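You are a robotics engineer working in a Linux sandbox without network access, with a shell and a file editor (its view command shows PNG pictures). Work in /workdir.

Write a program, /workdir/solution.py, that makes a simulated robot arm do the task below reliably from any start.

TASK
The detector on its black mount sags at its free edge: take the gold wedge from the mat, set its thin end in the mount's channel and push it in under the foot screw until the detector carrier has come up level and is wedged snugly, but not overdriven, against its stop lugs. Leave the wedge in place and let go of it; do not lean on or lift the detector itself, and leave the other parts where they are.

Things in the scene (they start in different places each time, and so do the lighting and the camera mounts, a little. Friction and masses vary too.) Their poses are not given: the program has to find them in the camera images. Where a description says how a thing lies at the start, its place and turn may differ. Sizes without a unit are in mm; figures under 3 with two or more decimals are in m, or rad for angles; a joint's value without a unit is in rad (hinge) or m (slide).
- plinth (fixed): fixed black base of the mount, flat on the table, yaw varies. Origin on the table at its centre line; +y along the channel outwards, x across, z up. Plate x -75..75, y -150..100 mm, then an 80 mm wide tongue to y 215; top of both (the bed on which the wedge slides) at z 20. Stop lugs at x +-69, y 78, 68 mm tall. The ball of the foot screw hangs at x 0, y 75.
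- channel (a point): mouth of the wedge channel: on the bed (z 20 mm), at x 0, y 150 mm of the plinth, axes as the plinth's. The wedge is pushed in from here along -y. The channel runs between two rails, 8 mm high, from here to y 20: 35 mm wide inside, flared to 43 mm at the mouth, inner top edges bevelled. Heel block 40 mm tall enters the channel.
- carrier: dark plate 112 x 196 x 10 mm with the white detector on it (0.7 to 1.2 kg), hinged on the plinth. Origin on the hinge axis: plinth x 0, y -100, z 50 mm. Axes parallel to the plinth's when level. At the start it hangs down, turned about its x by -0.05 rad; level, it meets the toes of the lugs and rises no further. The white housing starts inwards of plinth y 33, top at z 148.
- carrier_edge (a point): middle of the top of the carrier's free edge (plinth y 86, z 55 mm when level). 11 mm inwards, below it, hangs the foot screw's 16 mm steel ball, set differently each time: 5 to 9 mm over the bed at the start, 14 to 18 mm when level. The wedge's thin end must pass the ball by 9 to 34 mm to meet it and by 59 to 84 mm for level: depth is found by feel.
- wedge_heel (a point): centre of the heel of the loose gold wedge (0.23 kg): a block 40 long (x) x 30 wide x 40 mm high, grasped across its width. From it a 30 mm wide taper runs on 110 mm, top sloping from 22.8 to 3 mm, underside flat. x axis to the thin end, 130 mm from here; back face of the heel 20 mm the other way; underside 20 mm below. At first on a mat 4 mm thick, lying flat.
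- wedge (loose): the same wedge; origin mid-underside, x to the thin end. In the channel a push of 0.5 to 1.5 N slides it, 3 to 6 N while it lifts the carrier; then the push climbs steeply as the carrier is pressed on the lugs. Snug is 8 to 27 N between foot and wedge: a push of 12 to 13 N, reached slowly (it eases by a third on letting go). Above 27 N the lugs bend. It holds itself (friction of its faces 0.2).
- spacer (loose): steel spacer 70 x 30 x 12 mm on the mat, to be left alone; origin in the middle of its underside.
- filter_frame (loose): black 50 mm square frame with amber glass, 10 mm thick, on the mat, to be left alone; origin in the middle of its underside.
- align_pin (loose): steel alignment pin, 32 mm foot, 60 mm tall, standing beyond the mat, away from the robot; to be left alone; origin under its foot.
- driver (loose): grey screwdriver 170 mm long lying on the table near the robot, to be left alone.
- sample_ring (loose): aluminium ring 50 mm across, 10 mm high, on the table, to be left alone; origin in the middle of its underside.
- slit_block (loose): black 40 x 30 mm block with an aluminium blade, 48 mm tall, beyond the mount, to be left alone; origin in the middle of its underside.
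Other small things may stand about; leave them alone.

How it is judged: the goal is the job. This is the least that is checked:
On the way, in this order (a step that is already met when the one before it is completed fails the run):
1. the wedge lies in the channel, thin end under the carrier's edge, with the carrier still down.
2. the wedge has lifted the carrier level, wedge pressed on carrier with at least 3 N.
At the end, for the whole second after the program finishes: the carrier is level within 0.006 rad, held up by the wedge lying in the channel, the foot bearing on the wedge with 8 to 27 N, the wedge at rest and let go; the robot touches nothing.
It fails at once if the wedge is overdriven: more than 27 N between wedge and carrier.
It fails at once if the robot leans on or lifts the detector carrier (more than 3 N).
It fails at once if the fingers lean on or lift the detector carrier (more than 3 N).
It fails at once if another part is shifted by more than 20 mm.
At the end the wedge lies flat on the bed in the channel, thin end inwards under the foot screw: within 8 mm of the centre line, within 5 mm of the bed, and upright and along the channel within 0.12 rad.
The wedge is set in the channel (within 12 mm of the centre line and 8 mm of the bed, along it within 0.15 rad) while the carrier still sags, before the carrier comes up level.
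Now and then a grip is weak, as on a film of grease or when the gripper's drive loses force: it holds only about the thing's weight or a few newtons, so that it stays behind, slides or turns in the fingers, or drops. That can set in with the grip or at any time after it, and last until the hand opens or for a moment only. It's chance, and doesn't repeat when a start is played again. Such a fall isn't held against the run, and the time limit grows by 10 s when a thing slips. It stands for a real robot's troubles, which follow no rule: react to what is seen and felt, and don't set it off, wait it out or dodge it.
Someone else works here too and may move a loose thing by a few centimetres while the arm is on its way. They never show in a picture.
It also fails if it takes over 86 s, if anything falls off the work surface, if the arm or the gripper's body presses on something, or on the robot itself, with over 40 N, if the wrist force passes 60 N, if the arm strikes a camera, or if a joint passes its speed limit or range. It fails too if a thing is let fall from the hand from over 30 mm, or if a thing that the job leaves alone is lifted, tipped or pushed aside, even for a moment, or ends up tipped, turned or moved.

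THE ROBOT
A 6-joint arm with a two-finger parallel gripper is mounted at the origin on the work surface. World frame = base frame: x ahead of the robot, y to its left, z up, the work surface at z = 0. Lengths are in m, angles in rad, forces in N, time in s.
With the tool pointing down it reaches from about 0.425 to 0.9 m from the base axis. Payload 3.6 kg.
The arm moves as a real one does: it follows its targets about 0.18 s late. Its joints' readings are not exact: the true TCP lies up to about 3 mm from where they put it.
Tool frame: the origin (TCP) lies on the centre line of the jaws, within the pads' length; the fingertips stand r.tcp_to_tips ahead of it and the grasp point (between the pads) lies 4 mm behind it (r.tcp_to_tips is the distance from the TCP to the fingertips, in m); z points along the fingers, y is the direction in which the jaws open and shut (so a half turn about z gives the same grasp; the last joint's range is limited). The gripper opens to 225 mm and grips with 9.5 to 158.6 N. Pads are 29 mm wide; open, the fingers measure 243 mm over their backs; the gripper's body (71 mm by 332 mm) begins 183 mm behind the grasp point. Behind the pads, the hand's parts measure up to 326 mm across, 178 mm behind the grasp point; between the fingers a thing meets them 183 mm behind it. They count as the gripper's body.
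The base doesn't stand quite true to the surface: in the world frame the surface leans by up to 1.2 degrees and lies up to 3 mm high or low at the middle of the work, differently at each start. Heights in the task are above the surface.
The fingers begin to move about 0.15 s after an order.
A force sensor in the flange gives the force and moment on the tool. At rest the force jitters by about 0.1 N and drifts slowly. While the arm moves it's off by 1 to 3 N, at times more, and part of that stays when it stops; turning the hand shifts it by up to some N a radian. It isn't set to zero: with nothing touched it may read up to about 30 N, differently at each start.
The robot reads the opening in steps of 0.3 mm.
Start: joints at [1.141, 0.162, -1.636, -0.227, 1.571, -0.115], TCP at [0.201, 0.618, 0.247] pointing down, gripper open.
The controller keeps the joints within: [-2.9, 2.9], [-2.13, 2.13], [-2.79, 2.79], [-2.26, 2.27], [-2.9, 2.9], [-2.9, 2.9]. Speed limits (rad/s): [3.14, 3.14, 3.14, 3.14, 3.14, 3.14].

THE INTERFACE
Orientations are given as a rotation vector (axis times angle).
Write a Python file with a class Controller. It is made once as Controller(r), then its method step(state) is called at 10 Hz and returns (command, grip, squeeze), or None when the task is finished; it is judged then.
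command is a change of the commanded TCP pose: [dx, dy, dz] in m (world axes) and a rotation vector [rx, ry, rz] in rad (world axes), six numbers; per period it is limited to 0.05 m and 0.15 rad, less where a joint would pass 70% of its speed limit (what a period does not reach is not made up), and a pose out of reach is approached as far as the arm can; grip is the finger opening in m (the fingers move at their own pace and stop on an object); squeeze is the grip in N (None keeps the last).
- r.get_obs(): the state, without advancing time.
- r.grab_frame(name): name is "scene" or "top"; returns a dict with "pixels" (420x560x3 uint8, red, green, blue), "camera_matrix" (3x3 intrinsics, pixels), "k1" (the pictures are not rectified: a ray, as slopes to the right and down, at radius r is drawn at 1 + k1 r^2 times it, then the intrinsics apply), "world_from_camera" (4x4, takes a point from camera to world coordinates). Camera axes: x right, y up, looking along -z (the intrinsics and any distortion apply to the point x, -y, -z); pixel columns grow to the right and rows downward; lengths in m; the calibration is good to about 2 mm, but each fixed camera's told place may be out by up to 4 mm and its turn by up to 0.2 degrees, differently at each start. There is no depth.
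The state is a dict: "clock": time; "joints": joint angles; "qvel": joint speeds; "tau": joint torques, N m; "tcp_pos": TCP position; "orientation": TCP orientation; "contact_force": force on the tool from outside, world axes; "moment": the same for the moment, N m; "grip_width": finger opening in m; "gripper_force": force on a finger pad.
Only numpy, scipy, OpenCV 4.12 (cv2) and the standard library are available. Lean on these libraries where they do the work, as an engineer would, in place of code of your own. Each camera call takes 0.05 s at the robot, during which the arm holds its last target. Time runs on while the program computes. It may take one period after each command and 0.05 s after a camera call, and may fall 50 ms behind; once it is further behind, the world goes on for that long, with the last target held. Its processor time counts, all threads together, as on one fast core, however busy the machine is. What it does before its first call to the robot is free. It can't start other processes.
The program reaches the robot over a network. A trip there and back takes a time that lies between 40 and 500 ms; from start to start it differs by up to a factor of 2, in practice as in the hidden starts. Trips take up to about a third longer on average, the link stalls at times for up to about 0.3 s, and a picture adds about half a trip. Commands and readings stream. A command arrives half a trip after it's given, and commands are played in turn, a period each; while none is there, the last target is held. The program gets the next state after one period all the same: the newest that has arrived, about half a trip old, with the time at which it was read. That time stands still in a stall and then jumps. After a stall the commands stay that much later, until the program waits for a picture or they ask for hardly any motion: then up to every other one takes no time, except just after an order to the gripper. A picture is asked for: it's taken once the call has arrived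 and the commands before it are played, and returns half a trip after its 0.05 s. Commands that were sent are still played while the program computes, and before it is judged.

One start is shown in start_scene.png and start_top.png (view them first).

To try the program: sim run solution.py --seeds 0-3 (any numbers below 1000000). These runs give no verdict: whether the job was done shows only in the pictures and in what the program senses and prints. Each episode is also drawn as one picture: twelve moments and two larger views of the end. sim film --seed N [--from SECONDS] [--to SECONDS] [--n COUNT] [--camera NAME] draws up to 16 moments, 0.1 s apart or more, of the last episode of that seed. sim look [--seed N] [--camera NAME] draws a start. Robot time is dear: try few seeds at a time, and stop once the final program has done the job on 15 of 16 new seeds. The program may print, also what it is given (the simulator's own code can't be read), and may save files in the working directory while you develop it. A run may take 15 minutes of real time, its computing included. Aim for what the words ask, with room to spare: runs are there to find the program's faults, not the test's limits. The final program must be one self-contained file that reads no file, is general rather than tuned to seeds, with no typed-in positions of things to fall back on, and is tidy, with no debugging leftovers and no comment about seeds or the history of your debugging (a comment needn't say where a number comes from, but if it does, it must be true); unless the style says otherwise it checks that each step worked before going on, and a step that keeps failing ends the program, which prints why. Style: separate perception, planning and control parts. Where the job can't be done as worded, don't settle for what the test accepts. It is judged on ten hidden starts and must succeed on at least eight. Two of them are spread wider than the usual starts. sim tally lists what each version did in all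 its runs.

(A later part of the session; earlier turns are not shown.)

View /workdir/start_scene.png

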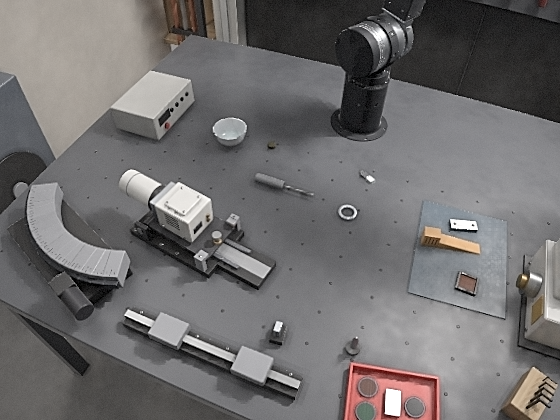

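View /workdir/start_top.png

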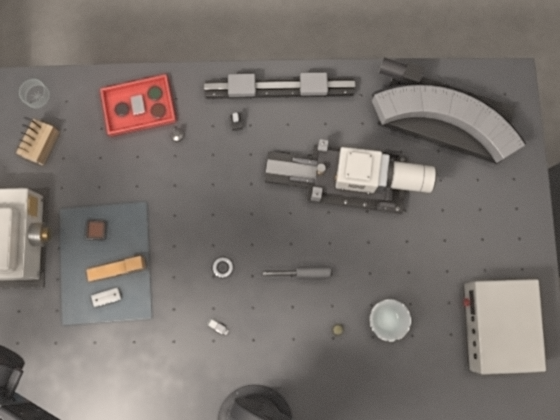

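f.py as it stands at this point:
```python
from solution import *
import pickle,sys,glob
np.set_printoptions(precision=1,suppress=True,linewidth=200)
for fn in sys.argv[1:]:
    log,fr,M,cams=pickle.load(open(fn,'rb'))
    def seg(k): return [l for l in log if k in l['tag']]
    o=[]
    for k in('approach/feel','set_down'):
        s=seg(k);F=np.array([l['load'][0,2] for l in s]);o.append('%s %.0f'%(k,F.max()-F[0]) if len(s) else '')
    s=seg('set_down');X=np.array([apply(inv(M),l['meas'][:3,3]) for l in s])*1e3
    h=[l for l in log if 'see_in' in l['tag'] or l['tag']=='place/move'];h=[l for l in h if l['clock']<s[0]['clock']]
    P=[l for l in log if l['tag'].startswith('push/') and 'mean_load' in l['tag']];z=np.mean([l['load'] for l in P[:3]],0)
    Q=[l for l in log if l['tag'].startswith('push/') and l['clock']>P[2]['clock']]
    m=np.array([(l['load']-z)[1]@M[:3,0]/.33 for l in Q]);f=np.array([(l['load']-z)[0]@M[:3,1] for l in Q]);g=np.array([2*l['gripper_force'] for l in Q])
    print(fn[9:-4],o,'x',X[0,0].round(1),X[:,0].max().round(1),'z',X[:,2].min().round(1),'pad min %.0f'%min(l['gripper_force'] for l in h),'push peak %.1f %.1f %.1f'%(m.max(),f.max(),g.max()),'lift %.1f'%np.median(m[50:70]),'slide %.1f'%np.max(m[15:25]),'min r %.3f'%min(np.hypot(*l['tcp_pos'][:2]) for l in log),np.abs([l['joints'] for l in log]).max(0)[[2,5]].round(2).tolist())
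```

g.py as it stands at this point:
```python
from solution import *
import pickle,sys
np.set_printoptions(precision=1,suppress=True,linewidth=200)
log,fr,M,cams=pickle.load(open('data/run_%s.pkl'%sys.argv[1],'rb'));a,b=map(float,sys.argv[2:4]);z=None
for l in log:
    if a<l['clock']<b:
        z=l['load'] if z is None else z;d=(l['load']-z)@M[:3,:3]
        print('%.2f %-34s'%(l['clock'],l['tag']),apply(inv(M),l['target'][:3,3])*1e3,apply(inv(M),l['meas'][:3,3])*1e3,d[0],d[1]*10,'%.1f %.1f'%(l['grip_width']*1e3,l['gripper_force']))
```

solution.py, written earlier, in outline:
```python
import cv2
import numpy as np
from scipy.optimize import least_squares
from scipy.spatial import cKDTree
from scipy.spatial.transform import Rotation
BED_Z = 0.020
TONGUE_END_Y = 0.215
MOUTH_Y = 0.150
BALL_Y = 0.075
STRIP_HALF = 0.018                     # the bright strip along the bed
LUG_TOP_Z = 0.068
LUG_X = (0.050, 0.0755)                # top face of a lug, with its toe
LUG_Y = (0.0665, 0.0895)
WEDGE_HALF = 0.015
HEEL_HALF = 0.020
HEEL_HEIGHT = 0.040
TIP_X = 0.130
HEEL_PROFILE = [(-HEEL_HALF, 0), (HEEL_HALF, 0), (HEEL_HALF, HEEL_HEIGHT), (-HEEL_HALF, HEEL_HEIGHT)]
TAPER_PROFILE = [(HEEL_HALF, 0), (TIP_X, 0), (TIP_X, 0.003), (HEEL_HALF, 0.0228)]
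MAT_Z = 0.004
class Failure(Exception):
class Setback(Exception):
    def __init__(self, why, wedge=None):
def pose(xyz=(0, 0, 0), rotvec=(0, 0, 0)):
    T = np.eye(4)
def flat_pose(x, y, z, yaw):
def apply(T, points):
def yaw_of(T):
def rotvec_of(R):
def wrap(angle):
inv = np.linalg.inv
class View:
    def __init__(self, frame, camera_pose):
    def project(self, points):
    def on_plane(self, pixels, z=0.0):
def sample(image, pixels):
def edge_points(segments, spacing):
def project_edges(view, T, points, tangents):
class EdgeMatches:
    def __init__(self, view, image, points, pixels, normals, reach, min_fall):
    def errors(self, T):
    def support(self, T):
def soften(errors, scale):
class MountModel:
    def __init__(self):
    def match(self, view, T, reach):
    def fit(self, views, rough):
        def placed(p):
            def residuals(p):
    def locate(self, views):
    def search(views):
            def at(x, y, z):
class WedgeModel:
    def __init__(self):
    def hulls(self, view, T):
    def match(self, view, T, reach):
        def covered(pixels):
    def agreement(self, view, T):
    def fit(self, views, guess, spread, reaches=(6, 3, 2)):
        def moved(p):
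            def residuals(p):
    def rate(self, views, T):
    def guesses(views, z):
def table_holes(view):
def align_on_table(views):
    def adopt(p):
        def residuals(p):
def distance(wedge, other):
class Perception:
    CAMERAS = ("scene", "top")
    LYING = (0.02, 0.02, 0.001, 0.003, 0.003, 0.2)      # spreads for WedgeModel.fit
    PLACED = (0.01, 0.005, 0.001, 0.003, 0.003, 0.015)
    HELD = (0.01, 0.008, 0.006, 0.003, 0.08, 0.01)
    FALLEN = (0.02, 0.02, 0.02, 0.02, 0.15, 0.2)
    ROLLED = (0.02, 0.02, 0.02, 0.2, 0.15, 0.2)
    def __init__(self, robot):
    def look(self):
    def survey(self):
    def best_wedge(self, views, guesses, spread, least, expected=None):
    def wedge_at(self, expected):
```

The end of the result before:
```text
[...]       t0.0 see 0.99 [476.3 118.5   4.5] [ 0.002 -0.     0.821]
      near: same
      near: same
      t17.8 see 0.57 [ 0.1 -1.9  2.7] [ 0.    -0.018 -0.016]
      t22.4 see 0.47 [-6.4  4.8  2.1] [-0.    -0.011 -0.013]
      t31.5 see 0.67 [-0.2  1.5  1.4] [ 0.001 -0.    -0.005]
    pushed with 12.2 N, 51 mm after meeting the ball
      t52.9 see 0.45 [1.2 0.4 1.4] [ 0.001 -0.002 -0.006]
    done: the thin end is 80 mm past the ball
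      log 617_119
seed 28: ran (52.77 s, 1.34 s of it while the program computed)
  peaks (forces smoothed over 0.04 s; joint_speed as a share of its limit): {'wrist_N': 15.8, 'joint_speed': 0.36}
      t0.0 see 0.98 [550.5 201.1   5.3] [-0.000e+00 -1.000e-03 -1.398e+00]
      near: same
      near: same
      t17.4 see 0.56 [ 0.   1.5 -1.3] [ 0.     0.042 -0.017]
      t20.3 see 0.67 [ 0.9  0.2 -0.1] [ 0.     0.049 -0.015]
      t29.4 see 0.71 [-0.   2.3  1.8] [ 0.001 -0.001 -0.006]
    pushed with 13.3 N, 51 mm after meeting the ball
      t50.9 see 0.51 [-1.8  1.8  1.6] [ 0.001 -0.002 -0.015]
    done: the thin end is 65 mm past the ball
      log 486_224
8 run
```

```bash
cd /workdir; python3 f.py data/run_{532_155,652_125,537_210,617_251,629_257,602_227,617_119,486_224}.pkl; python3 g.py 617_251 33.5 37.3 | cut -c1-170; python3 g.py 486_224 24 27| cut -c1-170
python3 - <<'E'
from solution import *
import pickle
rows=[]
for n in('617_251','486_224','602_227'):
  log,fr,M,cams=pickle.load(open('data/run_%s.pkl'%n,'rb'));r=[];W=at_height(Planner(M).wedge_in_channel(.108),.068);m=WedgeModel()
  vs=[View(f,cams[c]) for t,c,f in fr[-6:-4]];T=m.fit(vs,W,Perception.HELD);print(pitch_of(T),m.rate(vs,T))
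  for v,(t,c,f) in zip(vs,fr[-6:-4]):
    p=v.project(apply(W,(.06,0,0))).astype(int)
    im=cv2.warpAffine(f['pixels'][:,:,::-1],np.array([[7,0,350-7*p[0]],[0,7,220-7*p[1]]],float),(700,420),flags=cv2.INTER_CUBIC)
    for h in m.hulls(v,T): cv2.polylines(im,[((h[:,0]-p)*7+(350,220)).astype('int32')],True,(0,0,255))
    r.append(im)
  rows.append(np.hstack(r))
cv2.imwrite('v.png',np.vstack(rows))
E
```

View /workdir/v.png

```text
532_155 ['approach/feel 17', 'set_down 17'] x 0.2 2.2 z 36.7 pad min 60 push peak 12.6 12.7 12.4 lift 2.9 slide 0.7 min r 0.571 [2.2, 1.57]
652_125 ['approach/feel 17', 'set_down 13'] x 0.2 1.8 z 36.5 pad min 60 push peak 12.5 13.0 12.2 lift 3.6 slide 0.5 min r 0.572 [2.18, 1.62]
537_210 ['approach/feel 14', 'set_down 16'] x 0.0 1.9 z 36.5 pad min 60 push peak 12.2 12.3 12.0 lift 3.5 slide 0.5 min r 0.572 [2.2, 1.54]
617_251 ['approach/feel 25', 'set_down 16'] x 0.2 1.9 z 39.2 pad min 19 push peak 13.5 13.6 13.1 lift 3.5 slide 0.5 min r 0.542 [2.31, 1.87]
629_257 ['approach/feel 19', 'set_down 17'] x 0.1 2.2 z 34.3 pad min 60 push peak 13.1 13.2 12.6 lift 3.5 slide 0.4 min r 0.460 [2.49, 1.76]
602_227 ['approach/feel 15', 'set_down 19'] x 0.1 2.3 z 37.2 pad min 60 push peak 13.5 14.1 13.3 lift 3.3 slide 0.5 min r 0.565 [2.23, 1.94]
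617_119 ['approach/feel 18', 'set_down 7'] x 0.3 1.0 z 34.4 pad min 55 push peak 12.3 12.3 11.9 lift 3.2 slide 0.5 min r 0.476 [2.43, 1.81]
486_224 ['approach/feel 14', 'set_down 15'] x 0.0 1.8 z 38.0 pad min 60 push peak 13.4 13.6 13.3 lift 3.2 slide 0.5 min r 0.536 [2.32, 1.56]
33.62 place/set_down/feel_down/advance   [ -0.  203.6  47.3] [  0.2 203.9  50.3] [0. 0. 0.] [0. 0. 0.] 29.6 60.0
33.67 place/set_down/feel_down/advance   [ -0.  203.6  46.8] [  0.2 203.9  50.1] [-0.1  0.2 -0. ] [-0.  0.  0.] 29.6 60.0
33.75 place/set_down/feel_down/advance   [ -0.  203.6  46.3] [  0.2 203.8  49.7] [ 0.  -0.1  0.1] [-0.1  0.1  0. ] 29.6 60.0
33.92 place/set_down/feel_down/advance   [ -0.  203.6  45.8] [  0.1 203.8  48.9] [ 0.4  0.4 -0.2] [ 0.1 -0.1  0.1] 29.6 60.0
34.01 place/set_down/feel_down/advance   [ -0.  203.6  45.3] [  0.1 203.8  48.4] [ 0.  -0.1 -0.1] [-0.   0.2  0.2] 29.6 60.0
34.11 place/set_down/feel_down/advance   [ -0.  203.6  44.8] [  0.1 203.8  47.9] [ 0.   0.5 -0.2] [-0.2  0.1  0. ] 29.6 60.0
34.21 place/set_down/feel_down/advance   [ -0.  203.6  44.3] [  0.1 203.8  47.5] [-0.1  0.1 -0. ] [-0.   0.2  0. ] 29.6 60.0
34.28 place/set_down/feel_down/advance   [ -0.  203.6  43.8] [  0.1 203.8  47.1] [-0.3  0.3 -0.1] [-0.   0.1 -0. ] 29.6 60.0
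34.41 place/set_down/feel_down/advance   [ -0.  203.6  43.3] [  0.2 203.8  46.5] [ 0.2 -0.2 -0.2] [-0.   0.1  0.1] 29.6 60.0
34.52 place/set_down/feel_down/advance   [ -0.  203.6  42.8] [  0.1 203.8  45.9] [ 0.4 -0.2 -0.2] [0.  0.1 0.2] 29.6 60.0
34.60 place/set_down/feel_down/advance   [ -0.  203.6  42.3] [  0.1 203.8  45.5] [-0.   0.1  0.1] [0.  0.1 0.1] 29.6 60.0
34.68 place/set_down/feel_down/advance   [ -0.  203.6  41.8] [  0.1 203.8  45.1] [ 0.1  0.1 -0.2] [ 0.  -0.   0.1] 29.6 60.0
34.77 place/set_down/feel_down/advance   [ -0.  203.6  41.3] [  0.1 203.8  44.7] [ 0.1  0.4 -0.1] [0.2 0.2 0.2] 29.6 60.0
34.89 place/set_down/feel_down/advance   [ -0.  203.6  40.8] [  0.1 203.8  44.1] [-0.5 -0.  -0.3] [ 0.1 -0.   0. ] 29.6 60.0
34.97 place/set_down/feel_down/advance   [ -0.  203.6  40.3] [  0.1 203.9  43.6] [ 0.2  0.6 -0.4] [ 0.9 -0.1  0.1] 29.6 60.0
35.11 place/set_down/feel_down/advance   [ -0.  203.6  39.8] [  0.2 204.1  43. ] [ 0.   0.4 -0.2] [ 0.2 -0.1  0.2] 29.6 60.0
35.21 place/set_down/feel_down/advance   [ -0.  203.6  39.3] [  0.1 204.1  42.5] [ 0.   0.5 -0.5] [-0.1  0.3  0.1] 29.6 60.0
35.29 place/set_down/feel_down/advance   [ -0.  203.6  38.8] [  0.2 204.1  42.1] [ 0.1  0.3 -0.2] [-0.1  0.1 -0.1] 29.6 60.0
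35.40 place/set_down/feel_down/advance   [ -0.  203.6  38.3] [  0.2 204.1  41.5] [-0.1  0.1 -0.4] [ 0.   0.1 -0.1] 29.6 60.0
35.52 place/set_down/feel_down/advance   [ -0.  203.6  37.8] [  0.1 204.1  40.9] [ 0.2 -0.1 -0.1] [0.2 0.1 0. ] 29.6 60.0
35.62 place/set_down/feel_down/advance   [ -0.  203.6  37.3] [  0.1 204.1  40.4] [ 0.  -0.2 -0.2] [-0.1 -0.1  0.1] 29.6 60.0
35.70 place/set_down/feel_down/advance   [ -0.  203.6  36.8] [  0.1 204.   40. ] [ 0.2  0.2 -0.2] [ 0.1 -0.   0.2] 29.6 60.0
35.81 place/set_down/feel_down/mean_load [ -0.  203.6  38. ] [  0.2 204.   39.5] [-0.9  0.4  3.9] [-0.1  4.  -0. ] 29.6 60.0
35.91 place/set_down/feel_down/mean_load [ -0.  203.6  38. ] [  0.7 203.9  39.5] [-1.   0.2  7.4] [-0.5  5.4 -0.1] 29.6 60.0
36.00 place/set_down/feel_down/mean_load [ -0.  203.6  38. ] [  1.2 203.8  39.5] [-1.8  0.8 11.1] [-0.6  8.3 -0.3] 29.6 60.0
36.12 place/set_down/feel_down/mean_load [ -0.  203.6  38. ] [  1.7 203.7  39.5] [-2.4  1.2 15.3] [-0.7 11.1 -0.6] 29.6 60.0
36.22 place/set_down/feel_down/mean_load [ -0.  203.6  38. ] [  1.9 203.7  39.5] [-1.8  1.5 14.1] [ 1.4  8.9 -0.5] 29.6 60.0
36.31 place/set_down/grip                [ -0.  203.6  38. ] [  1.9 203.7  39.5] [-1.8  1.5 14.3] [ 1.6  8.8 -0.4] 29.6 60.0
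36.41 place/set_down/grip                [ -0.  203.6  38. ] [  1.9 203.7  39.5] [-1.9  1.8 14.2] [ 1.5  8.9 -0.4] 29.6 60.0
36.52 place/set_down/grip                [ -0.  203.6  38. ] [  1.9 203.7  39.5] [-1.9  1.6 14.3] [ 1.5  8.9 -0.6] 29.6 60.0
36.62 place/set_down/grip                [ -0.  203.6  38. ] [  1.9 203.7  39.5] [-1.8  1.6 13.9] [ 1.7  8.8 -0.4] 29.6 60.0
36.71 place/set_down/grip                [ -0.  203.6  38. ] [  1.9 203.7  39.5] [-2.   1.7 14.3] [ 1.7  8.9 -0.6] 29.6 60.0
36.81 place/set_down/grip                [ -0.  203.6  38. ] [  1.6 203.7  39.3] [0.1 0.1 2. ] [-0.7  1.   0.1] 36.0 0.0
36.90 place/set_down/grip                [ -0.  203.6  38. ] [  1.5 203.7  39.2] [-0.2  0.3  2. ] [-0.5  0.6  0.2] 47.6 0.0
36.97 place/set_down/grip                [ -0.  203.6  38. ] [  1.5 203.7  39.2] [0.  0.2 1.9] [-0.6  0.7  0. ] 56.5 0.0
37.11 place/set_down/grip                [ -0.  203.6  38. ] [  1.5 203.8  39.2] [0.2 0.1 1.6] [-0.8  0.3  0.1] 63.7 0.0
37.22 place/move                         [ -0.  203.6  39.1] [  0.8 203.8  38.7] [0.4 0.  1.7] [-0.9  0.1  0.1] 64.0 0.0
24.10 place/set_down/feel_down/advance   [ -0.  204.7  42.7] [ -0.  205.   45.4] [0. 0. 0.] [0. 0. 0.] 29.6 60.0
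24.19 place/set_down/feel_down/advance   [ -0.  204.7  42.2] [ -0.  205.   44.9] [0.2 0.2 0.3] [-0.3 -0.1  0.2] 29.6 60.0
24.29 place/set_down/feel_down/advance   [ -0.  204.7  41.7] [  0.  205.   44.4] [-0.3  0.1  0.2] [ 0.  -0.1  0. ] 29.6 60.0
24.41 place/set_down/feel_down/advance   [ -0.  204.7  41.2] [  0.  205.   43.9] [-0.2 -0.2  0.2] [ 0.  -0.2  0. ] 29.6 60.0
24.51 place/set_down/feel_down/advance   [ -0.  204.7  40.7] [  0.  205.   43.4] [-0.3 -0.2 -0. ] [-0.  -0.1  0.1] 29.6 60.0
24.59 place/set_down/feel_down/advance   [ -0.  204.7  40.2] [  0.1 205.   43. ] [ 0.  -0.   0.4] [-0.1 -0.   0.1] 29.6 60.0
24.71 place/set_down/feel_down/advance   [ -0.  204.7  39.7] [  0.  205.   42.4] [-0.  -0.1  0.4] [ 0.  -0.1 -0. ] 29.6 60.0
24.81 place/set_down/feel_down/advance   [ -0.  204.7  39.2] [  0.  205.   41.9] [-0.2 -0.1  0.2] [-0.4 -0.1 -0.2] 29.6 60.0
24.92 place/set_down/feel_down/advance   [ -0.  204.7  38.7] [  0.  205.   41.3] [0.1 0.4 0.4] [-0.2 -0.1  0.2] 29.6 60.0
25.01 place/set_down/feel_down/advance   [ -0.  204.7  38.2] [  0.  205.   40.9] [-0.   0.4  0.4] [-0.1  0.   0.1] 29.6 60.0
25.11 place/set_down/feel_down/advance   [ -0.  204.7  37.7] [  0.  205.   40.4] [-0.6 -0.1  0.5] [-0.1  0.1  0.2] 29.6 60.0
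25.21 place/set_down/feel_down/advance   [ -0.  204.7  37.2] [ -0.  205.   39.9] [-0.4  0.2  0. ] [-0.4 -0.1  0.1] 29.6 60.0
25.30 place/set_down/feel_down/advance   [ -0.  204.7  36.7] [  0.  205.   39.4] [-0.3 -0.2 -0.2] [-0.1  0.   0.1] 29.6 60.0
25.34 place/set_down/feel_down/advance   [ -0.  204.7  36.2] [  0.  204.9  39.2] [-0.1 -0.2  0.2] [-0.2  0.   0.1] 29.6 60.0
25.51 place/set_down/feel_down/advance   [ -0.  204.7  35.7] [  0.  205.   38.4] [-0.1  0.1 -0.1] [-0.  -0.1 -0. ] 29.6 60.0
25.57 place/set_down/feel_down/mean_load [ -0.  204.7  36.8] [  0.3 205.   38.3] [-0.6 -0.   3.5] [-0.8  2.  -0.2] 29.6 60.0
25.68 place/set_down/feel_down/mean_load [ -0.  204.7  36.8] [  0.7 205.1  38.3] [-1.9 -0.3  9.3] [-1.9  6.7 -0.1] 29.6 60.0
25.77 place/set_down/feel_down/mean_load [ -0.  204.7  36.8] [  1.2 205.1  38.3] [-2.5  0.2 13.2] [-2.8  8.8 -0.3] 29.6 60.0
25.91 place/set_down/feel_down/mean_load [ -0.  204.7  36.8] [  1.8 205.2  38.3] [-2.8 -0.3 15.3] [-3.5 10.1 -0.3] 29.6 60.0
26.02 place/set_down/feel_down/mean_load [ -0.  204.7  36.8] [  1.8 205.2  38.3] [-2.6 -0.3 15. ] [-3.6  9.7 -0.2] 29.6 60.0
26.11 place/set_down/grip                [ -0.  204.7  36.8] [  1.8 205.2  38.3] [-2.7 -0.3 15.1] [-3.7  9.6 -0.3] 29.6 60.0
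26.20 place/set_down/grip                [ -0.  204.7  36.8] [  1.8 205.2  38.2] [-2.8 -0.4 15.1] [-3.7  9.7 -0.3] 29.6 60.0
26.31 place/set_down/grip                [ -0.  204.7  36.8] [  1.8 205.2  38.3] [-2.5 -0.4 15. ] [-3.5  9.7 -0.4] 29.6 60.0
26.41 place/set_down/grip                [ -0.  204.7  36.8] [  1.8 205.2  38.2] [-2.6 -0.3 15.2] [-3.6  9.8 -0.4] 29.6 60.0
26.52 place/set_down/grip                [ -0.  204.7  36.8] [  1.6 205.2  38.1] [-0.1  0.   2.6] [-0.7  0.2  0. ] 33.5 0.0
26.61 place/set_down/grip                [ -0.  204.7  36.8] [  1.5 205.1  38. ] [-0.5 -0.4  2.5] [-1.   0.6 -0. ] 44.3 0.0
26.72 place/set_down/grip                [ -0.  204.7  36.8] [  1.4 205.1  38. ] [-0.5 -0.1  2.6] [-1.   0.5  0.1] 58.7 0.0
26.81 place/set_down/grip                [ -0.  204.7  36.8] [  1.4 205.2  38. ] [-0.4  0.1  2.1] [-0.9 -0.   0.1] 63.2 0.0
26.89 place/move                         [ -0.  204.7  37.9] [  1.2 205.1  37.8] [-0.5  0.1  1.6] [-0.7  0.1 -0.1] 64.0 0.0
0.0856848859131605 0.4143597412404537
0.049049619461801114 0.6673169673732777
0.0013810512066708917 0.38513631055420805
```

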